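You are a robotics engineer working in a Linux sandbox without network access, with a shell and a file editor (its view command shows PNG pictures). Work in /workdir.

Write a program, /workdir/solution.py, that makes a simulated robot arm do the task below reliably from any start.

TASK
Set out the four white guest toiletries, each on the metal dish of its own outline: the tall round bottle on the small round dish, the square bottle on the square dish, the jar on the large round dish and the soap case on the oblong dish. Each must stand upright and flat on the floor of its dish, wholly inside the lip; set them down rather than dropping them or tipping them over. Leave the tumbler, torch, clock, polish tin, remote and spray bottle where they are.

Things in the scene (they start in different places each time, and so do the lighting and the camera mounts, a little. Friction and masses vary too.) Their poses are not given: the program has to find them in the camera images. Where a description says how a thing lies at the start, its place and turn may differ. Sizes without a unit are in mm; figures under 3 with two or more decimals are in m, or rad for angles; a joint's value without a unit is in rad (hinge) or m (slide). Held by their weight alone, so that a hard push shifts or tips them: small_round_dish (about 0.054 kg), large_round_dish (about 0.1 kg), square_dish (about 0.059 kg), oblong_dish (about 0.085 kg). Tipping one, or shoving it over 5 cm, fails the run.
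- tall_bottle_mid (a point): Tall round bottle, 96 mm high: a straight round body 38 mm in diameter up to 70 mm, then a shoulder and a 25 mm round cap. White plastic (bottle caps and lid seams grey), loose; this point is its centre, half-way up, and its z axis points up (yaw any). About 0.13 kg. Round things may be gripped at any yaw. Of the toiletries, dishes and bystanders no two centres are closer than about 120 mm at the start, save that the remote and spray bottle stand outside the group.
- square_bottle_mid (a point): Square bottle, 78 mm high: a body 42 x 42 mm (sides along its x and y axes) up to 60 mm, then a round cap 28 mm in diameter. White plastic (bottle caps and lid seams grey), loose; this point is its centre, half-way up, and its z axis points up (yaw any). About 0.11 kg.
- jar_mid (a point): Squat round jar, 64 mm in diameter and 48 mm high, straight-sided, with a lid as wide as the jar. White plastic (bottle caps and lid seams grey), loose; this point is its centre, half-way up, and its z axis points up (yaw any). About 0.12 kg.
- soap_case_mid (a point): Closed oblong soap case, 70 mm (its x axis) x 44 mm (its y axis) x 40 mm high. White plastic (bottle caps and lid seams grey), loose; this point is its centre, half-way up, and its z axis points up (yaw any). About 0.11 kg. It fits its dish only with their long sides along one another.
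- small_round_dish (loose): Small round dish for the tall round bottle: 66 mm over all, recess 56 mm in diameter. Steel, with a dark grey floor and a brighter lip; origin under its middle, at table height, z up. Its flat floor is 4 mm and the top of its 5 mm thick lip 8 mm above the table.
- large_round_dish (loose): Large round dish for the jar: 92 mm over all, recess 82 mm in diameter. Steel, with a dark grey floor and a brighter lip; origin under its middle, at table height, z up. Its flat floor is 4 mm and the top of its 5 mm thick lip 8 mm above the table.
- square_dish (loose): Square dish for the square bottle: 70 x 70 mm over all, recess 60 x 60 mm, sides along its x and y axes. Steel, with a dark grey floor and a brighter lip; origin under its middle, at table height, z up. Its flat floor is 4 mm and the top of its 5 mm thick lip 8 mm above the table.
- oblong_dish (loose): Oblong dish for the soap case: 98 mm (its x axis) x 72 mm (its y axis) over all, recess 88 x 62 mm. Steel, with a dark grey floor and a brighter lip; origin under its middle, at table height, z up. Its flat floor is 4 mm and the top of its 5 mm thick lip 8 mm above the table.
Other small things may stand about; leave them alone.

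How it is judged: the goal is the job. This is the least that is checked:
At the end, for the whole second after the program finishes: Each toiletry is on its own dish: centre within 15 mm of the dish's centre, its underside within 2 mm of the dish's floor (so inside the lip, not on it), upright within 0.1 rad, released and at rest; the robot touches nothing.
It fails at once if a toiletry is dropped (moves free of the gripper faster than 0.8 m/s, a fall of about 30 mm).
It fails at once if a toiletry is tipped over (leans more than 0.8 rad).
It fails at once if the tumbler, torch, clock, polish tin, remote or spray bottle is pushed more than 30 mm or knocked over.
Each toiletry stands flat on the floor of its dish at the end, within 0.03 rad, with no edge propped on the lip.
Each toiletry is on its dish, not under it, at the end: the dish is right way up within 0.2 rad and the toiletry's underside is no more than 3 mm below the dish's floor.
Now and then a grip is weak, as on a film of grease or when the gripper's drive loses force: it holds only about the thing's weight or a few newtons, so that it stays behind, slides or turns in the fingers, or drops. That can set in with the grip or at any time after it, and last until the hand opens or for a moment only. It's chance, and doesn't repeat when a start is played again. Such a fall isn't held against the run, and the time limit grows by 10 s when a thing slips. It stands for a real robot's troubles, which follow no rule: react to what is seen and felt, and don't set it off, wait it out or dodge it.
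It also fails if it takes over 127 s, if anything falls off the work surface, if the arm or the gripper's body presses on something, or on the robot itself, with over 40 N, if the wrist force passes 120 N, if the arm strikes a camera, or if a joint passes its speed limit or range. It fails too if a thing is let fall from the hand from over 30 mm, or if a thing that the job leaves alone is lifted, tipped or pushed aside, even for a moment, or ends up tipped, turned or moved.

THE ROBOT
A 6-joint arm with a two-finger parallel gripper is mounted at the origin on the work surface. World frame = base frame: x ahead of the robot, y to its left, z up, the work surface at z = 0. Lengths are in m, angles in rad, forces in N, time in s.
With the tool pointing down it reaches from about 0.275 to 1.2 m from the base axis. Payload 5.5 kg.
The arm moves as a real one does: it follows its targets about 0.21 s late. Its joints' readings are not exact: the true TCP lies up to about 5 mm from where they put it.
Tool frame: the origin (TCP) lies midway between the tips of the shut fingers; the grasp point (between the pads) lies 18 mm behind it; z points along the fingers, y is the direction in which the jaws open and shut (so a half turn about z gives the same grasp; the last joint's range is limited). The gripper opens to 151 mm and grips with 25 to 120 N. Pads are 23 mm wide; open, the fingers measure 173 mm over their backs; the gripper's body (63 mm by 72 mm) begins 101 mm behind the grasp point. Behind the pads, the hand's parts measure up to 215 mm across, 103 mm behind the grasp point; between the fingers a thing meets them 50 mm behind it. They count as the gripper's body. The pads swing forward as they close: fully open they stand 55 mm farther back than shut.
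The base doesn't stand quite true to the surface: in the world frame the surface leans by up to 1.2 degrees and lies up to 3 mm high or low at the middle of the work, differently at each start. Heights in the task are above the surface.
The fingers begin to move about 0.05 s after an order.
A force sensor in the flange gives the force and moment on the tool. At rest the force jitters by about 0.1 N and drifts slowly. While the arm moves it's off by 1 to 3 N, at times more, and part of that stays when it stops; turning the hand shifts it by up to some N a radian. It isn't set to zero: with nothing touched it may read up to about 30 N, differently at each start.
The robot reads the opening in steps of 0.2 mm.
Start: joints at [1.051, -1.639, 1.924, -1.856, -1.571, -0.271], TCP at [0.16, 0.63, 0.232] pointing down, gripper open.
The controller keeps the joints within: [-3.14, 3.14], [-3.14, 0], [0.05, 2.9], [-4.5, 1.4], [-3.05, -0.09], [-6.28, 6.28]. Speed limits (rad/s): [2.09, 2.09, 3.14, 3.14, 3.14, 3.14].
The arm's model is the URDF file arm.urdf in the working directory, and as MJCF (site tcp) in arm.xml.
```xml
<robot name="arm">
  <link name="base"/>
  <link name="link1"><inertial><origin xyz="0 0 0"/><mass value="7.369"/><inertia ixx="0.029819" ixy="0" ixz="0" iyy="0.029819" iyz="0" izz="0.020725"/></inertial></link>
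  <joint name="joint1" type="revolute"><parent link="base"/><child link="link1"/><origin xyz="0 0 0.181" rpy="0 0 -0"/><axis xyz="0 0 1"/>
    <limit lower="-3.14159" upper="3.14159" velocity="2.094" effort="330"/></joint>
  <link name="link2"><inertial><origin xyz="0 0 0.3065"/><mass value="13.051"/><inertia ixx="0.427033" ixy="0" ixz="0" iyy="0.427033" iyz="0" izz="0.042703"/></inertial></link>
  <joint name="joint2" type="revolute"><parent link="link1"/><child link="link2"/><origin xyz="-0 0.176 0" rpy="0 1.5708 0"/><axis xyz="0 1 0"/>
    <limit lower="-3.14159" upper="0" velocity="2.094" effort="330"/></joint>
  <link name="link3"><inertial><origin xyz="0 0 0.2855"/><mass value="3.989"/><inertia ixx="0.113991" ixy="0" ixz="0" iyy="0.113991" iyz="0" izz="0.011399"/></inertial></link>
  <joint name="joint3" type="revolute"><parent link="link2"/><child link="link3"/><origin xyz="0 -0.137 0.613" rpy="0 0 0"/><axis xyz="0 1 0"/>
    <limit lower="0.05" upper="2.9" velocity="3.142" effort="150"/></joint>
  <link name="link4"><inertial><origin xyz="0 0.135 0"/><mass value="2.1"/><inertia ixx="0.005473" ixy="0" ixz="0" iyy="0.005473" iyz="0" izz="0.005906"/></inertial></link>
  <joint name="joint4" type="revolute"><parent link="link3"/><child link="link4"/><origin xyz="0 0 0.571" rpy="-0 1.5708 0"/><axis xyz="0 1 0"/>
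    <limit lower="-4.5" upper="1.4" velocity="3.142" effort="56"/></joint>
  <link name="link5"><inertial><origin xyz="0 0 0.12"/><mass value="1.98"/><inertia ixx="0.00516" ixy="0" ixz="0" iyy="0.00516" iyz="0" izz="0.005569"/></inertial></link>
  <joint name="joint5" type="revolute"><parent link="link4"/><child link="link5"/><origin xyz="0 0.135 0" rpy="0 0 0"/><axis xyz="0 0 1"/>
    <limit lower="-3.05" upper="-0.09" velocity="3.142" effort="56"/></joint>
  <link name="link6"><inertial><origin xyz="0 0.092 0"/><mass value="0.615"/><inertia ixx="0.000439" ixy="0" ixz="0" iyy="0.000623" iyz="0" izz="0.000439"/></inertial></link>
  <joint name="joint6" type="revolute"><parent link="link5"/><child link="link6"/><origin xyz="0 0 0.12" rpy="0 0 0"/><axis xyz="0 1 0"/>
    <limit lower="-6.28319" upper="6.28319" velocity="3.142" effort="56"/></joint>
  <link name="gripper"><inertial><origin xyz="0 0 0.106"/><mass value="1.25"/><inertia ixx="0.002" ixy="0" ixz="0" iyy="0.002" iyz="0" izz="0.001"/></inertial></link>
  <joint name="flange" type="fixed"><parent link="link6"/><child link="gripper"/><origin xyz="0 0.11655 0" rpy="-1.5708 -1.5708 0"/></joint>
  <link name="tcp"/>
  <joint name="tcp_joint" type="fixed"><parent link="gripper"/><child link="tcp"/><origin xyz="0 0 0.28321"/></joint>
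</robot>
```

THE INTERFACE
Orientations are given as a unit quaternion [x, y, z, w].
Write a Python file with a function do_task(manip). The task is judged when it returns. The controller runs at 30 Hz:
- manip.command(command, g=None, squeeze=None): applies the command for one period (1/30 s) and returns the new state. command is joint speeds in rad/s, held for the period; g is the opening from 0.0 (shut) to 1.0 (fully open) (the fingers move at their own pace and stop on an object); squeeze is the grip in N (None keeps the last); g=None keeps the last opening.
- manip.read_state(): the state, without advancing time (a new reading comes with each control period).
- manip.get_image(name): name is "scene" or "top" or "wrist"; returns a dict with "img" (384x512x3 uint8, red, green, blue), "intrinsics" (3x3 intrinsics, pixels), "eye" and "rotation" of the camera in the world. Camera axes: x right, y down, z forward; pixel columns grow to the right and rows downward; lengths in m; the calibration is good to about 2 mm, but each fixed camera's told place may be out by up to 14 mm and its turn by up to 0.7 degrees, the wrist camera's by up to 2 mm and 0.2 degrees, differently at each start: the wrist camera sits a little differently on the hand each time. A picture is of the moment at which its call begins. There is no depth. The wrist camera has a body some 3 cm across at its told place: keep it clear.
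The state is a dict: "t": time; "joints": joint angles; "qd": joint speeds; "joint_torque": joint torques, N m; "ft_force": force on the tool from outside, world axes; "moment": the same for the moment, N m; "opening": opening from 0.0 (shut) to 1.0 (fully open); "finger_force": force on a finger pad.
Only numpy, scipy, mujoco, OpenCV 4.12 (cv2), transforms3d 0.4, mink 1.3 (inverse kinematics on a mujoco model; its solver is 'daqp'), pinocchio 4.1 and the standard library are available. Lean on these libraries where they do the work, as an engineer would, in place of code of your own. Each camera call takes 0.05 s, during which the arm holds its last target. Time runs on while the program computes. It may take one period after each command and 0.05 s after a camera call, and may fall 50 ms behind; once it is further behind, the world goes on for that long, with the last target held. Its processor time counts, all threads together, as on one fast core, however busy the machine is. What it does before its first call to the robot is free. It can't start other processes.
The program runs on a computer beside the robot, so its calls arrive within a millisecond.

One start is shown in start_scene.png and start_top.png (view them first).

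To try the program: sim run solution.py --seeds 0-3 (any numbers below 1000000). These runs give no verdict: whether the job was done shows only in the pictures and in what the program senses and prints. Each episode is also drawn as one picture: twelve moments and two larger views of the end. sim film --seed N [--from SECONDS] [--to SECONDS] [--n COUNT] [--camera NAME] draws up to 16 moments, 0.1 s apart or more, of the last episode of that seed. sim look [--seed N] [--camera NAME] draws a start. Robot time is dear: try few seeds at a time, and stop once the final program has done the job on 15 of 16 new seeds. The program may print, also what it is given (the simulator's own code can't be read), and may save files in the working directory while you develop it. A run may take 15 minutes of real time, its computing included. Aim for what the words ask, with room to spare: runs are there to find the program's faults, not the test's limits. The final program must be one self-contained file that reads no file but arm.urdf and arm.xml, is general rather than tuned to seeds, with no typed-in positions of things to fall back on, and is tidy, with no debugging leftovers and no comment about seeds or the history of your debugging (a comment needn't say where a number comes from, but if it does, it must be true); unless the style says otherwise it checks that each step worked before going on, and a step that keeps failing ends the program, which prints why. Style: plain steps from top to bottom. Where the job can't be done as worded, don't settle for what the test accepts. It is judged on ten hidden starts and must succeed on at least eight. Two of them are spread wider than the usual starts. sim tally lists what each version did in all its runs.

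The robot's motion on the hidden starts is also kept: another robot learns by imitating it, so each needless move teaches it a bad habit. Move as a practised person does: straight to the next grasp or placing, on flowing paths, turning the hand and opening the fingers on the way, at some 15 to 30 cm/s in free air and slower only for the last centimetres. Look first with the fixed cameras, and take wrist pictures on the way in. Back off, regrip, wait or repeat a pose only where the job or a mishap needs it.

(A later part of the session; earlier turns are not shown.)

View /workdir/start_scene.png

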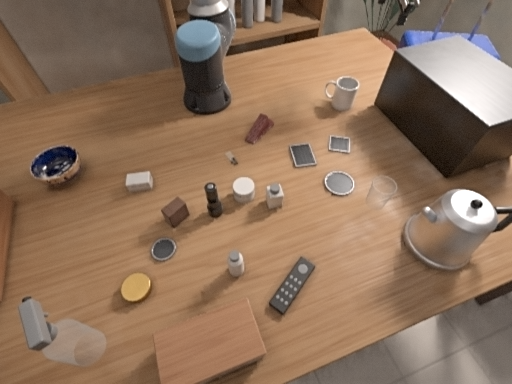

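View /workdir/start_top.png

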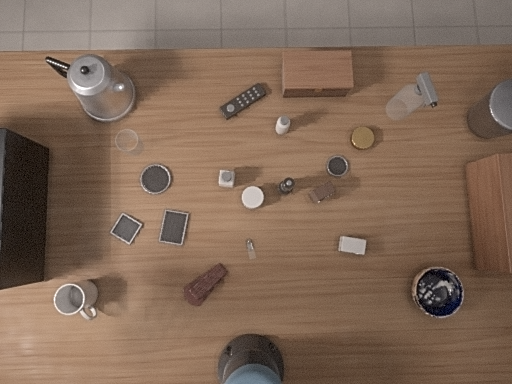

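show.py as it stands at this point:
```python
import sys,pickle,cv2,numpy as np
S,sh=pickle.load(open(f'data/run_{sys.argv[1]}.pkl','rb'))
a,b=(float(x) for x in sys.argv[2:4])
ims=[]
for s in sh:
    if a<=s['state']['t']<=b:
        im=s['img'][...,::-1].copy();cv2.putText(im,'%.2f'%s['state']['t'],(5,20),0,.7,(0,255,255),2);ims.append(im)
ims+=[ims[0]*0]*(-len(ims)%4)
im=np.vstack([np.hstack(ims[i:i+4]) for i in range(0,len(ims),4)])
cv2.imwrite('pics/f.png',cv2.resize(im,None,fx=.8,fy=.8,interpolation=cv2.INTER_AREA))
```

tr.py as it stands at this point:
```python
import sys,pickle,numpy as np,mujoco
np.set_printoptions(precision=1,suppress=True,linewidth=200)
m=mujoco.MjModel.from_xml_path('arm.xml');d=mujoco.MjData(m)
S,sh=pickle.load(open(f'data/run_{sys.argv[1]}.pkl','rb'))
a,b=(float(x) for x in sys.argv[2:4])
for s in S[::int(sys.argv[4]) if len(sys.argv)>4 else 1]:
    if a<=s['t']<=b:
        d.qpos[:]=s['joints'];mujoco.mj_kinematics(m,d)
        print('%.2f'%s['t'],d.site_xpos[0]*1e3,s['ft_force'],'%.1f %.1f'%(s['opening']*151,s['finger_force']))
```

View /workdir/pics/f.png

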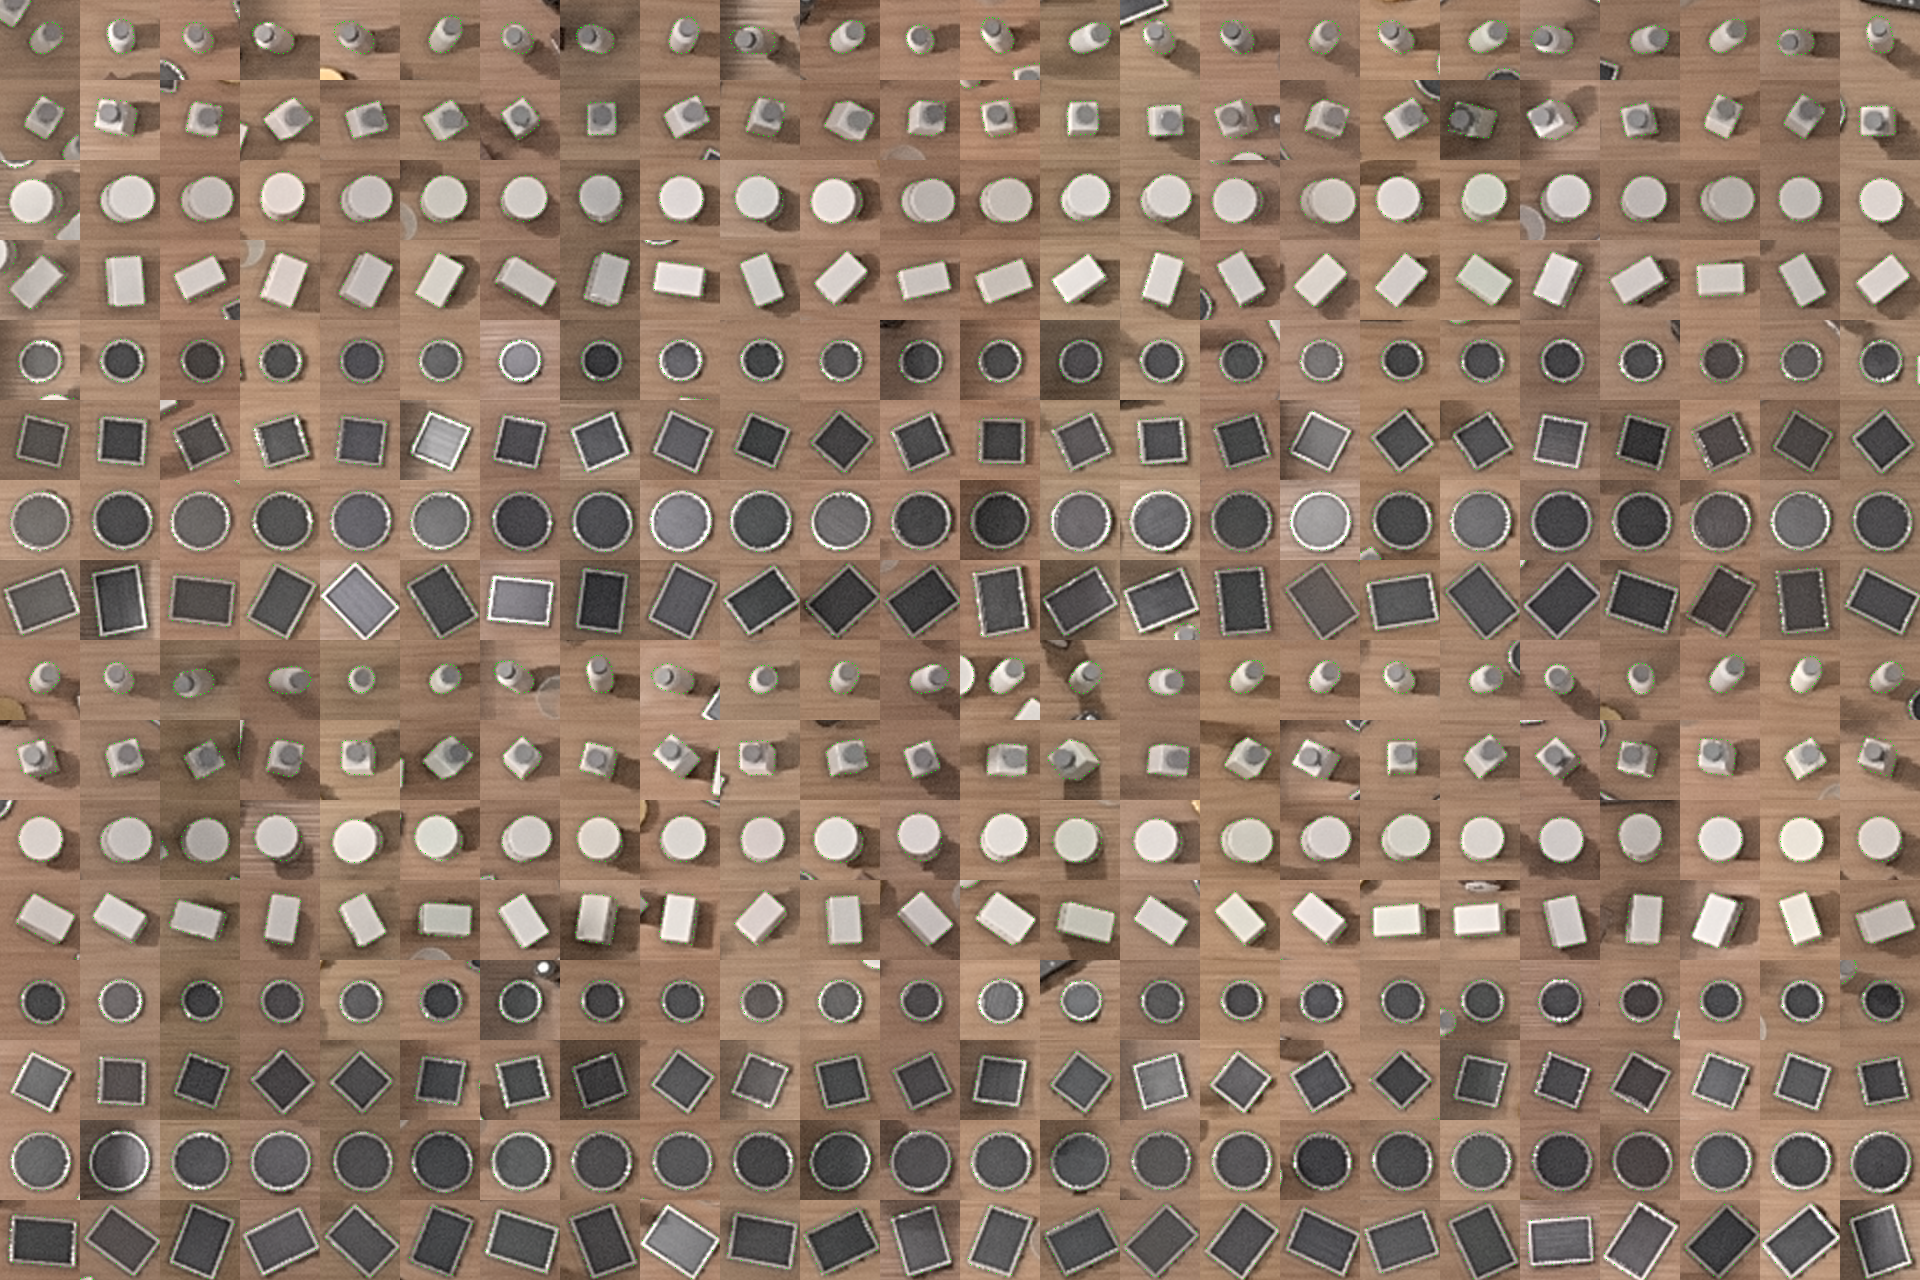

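```bash
cd /workdir; grep -n -B3 -E " 0\.6[0-9] of" data/log_104.txt data/log_109.txt data/log_15.txt | cut -c1-150; python show.py s104 0 40; python - <<'E'
import re
L=open('data/log_104.txt').read().splitlines()
print([l.strip()[:14] for l in L if '] [' in l])
E
python tr.py s104 17.8 19.4 2
```

```text
data/log_104.txt-35-       heights [0.062 0.183 0.083]
data/log_104.txt-36-          fit [-0.1, -0.1, -23.8, 0.7] 0.90 of 0.65
data/log_104.txt-37-       13.01 d=0.092
data/log_104.txt:38:          fit [0.3, 0.2, -24.2, -7.1] 0.68 of 0.65
--
data/log_104.txt-65-       heights [0.046 0.188 0.07 ]
data/log_104.txt-66-          fit [0.2, -0.1, -10.1, 7.2] 0.98 of 0.62
data/log_104.txt-67-       22.12 d=0.095
data/log_104.txt:68:          fit [0.5, -0.3, -9.9, -0.6] 0.61 of 0.62
data/log_104.txt:69:          fit [0.5, -0.3, -9.9, -0.6] 0.61 of 0.62
--
data/log_109.txt-47-    soap case [0. 0.] [3.54 2.21] [465.0, 11.0, -0.0, 399.0] [700.0, 107.0, -1.0, 2213.0]
data/log_109.txt-48-       heights [0.058 0.116 0.075]
data/log_109.txt-49-       14.18 d=0.127
data/log_109.txt:50:          fit [465.8, 10.7, -4.4, 392.2] 0.67 of 0.80
--
data/log_15.txt-71-    tall bottle [0. 0.] [3.13 2.61] [477.0, 105.0, -1.0, -47.0] [438.0, -276.0, -4.0, -28.0]
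data/log_15.txt-72-       heights [0.047 0.159 0.13 ]
data/log_15.txt-73-       22.87 d=0.199
data/log_15.txt:74:          fit [474.3, 108.2, -1.7, -46.8] 0.65 of 1.00
data/log_15.txt-75-       23.12 d=0.165
data/log_15.txt:76:          fit [475.5, 108.5, -3.0, -46.8] 0.67 of 1.00
['tall bottle [0', 'square bottle ', 'jar [0.   0.02', 'jar [0.   0.02', 'soap case [0. ']
17.84 [ 576.9 -387.3    5.3] [-1.9 -3.   4.2] 63.0 37.7
17.91 [ 576.5 -386.9    6.2] [-2.5 -2.2  1.2] 63.0 37.5
17.98 [ 576.3 -386.7   10. ] [-3.2 -2.3  1.4] 63.6 17.8
18.04 [ 576.5 -386.8   16.5] [-1.8 -2.2  5.6] 63.6 12.7
18.11 [ 577.2 -387.6   17.8] [-2.6 -2.8  2.9] 62.6 42.9
18.18 [ 576.8 -387.2   15.4] [-3.2 -1.8  1.4] 62.6 42.9
18.29 [ 576.5 -386.9   12. ] [-2.6 -2.   1.8] 62.6 42.9
18.36 [ 576.6 -386.9   10.9] [-4.8  0.9 17. ] 62.6 44.3
18.43 [ 577.1 -387.6   10.8] [-5.9  1.3 25.3] 62.6 44.9
18.49 [ 577.  -387.4   10.4] [-2.9 -2.4  3.6] 69.1 0.0
18.56 [ 576.8 -387.    10.3] [-2.8 -2.4  3.6] 79.7 0.0
18.62 [ 576.8 -387.    10.5] [-2.8 -2.2  4. ] 88.8 0.0
18.74 [ 576.8 -387.    10.8] [-2.9 -2.4  4.2] 89.2 0.0
18.81 [ 576.9 -387.1   10.6] [-3.1 -1.9  4.6] 89.2 0.0
18.88 [ 577.  -387.2    9.5] [-2.9 -1.8  4.5] 89.2 0.0
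18.94 [ 577.  -387.3    7.9] [-2.8 -2.5  3. ] 89.2 0.0
19.01 [ 577.1 -387.3    6.8] [-2.7 -2.5  3. ] 89.2 0.0
19.07 [ 577.1 -387.3    6.3] [-2.9 -2.   2.7] 87.8 0.0
19.14 [ 577.1 -387.3    6. ] [-2.7 -2.1  3.1] 77.6 0.0
19.21 [ 577.1 -387.4    5.9] [-2.7 -2.3  3.4] 66.9 0.0
19.27 [ 577.5 -387.7    6.2] [-3.2 -2.   7.1] 63.0 38.1
19.34 [ 577.5 -387.7    6.2] [-2.9 -2.1  9.3] 63.0 38.1
```

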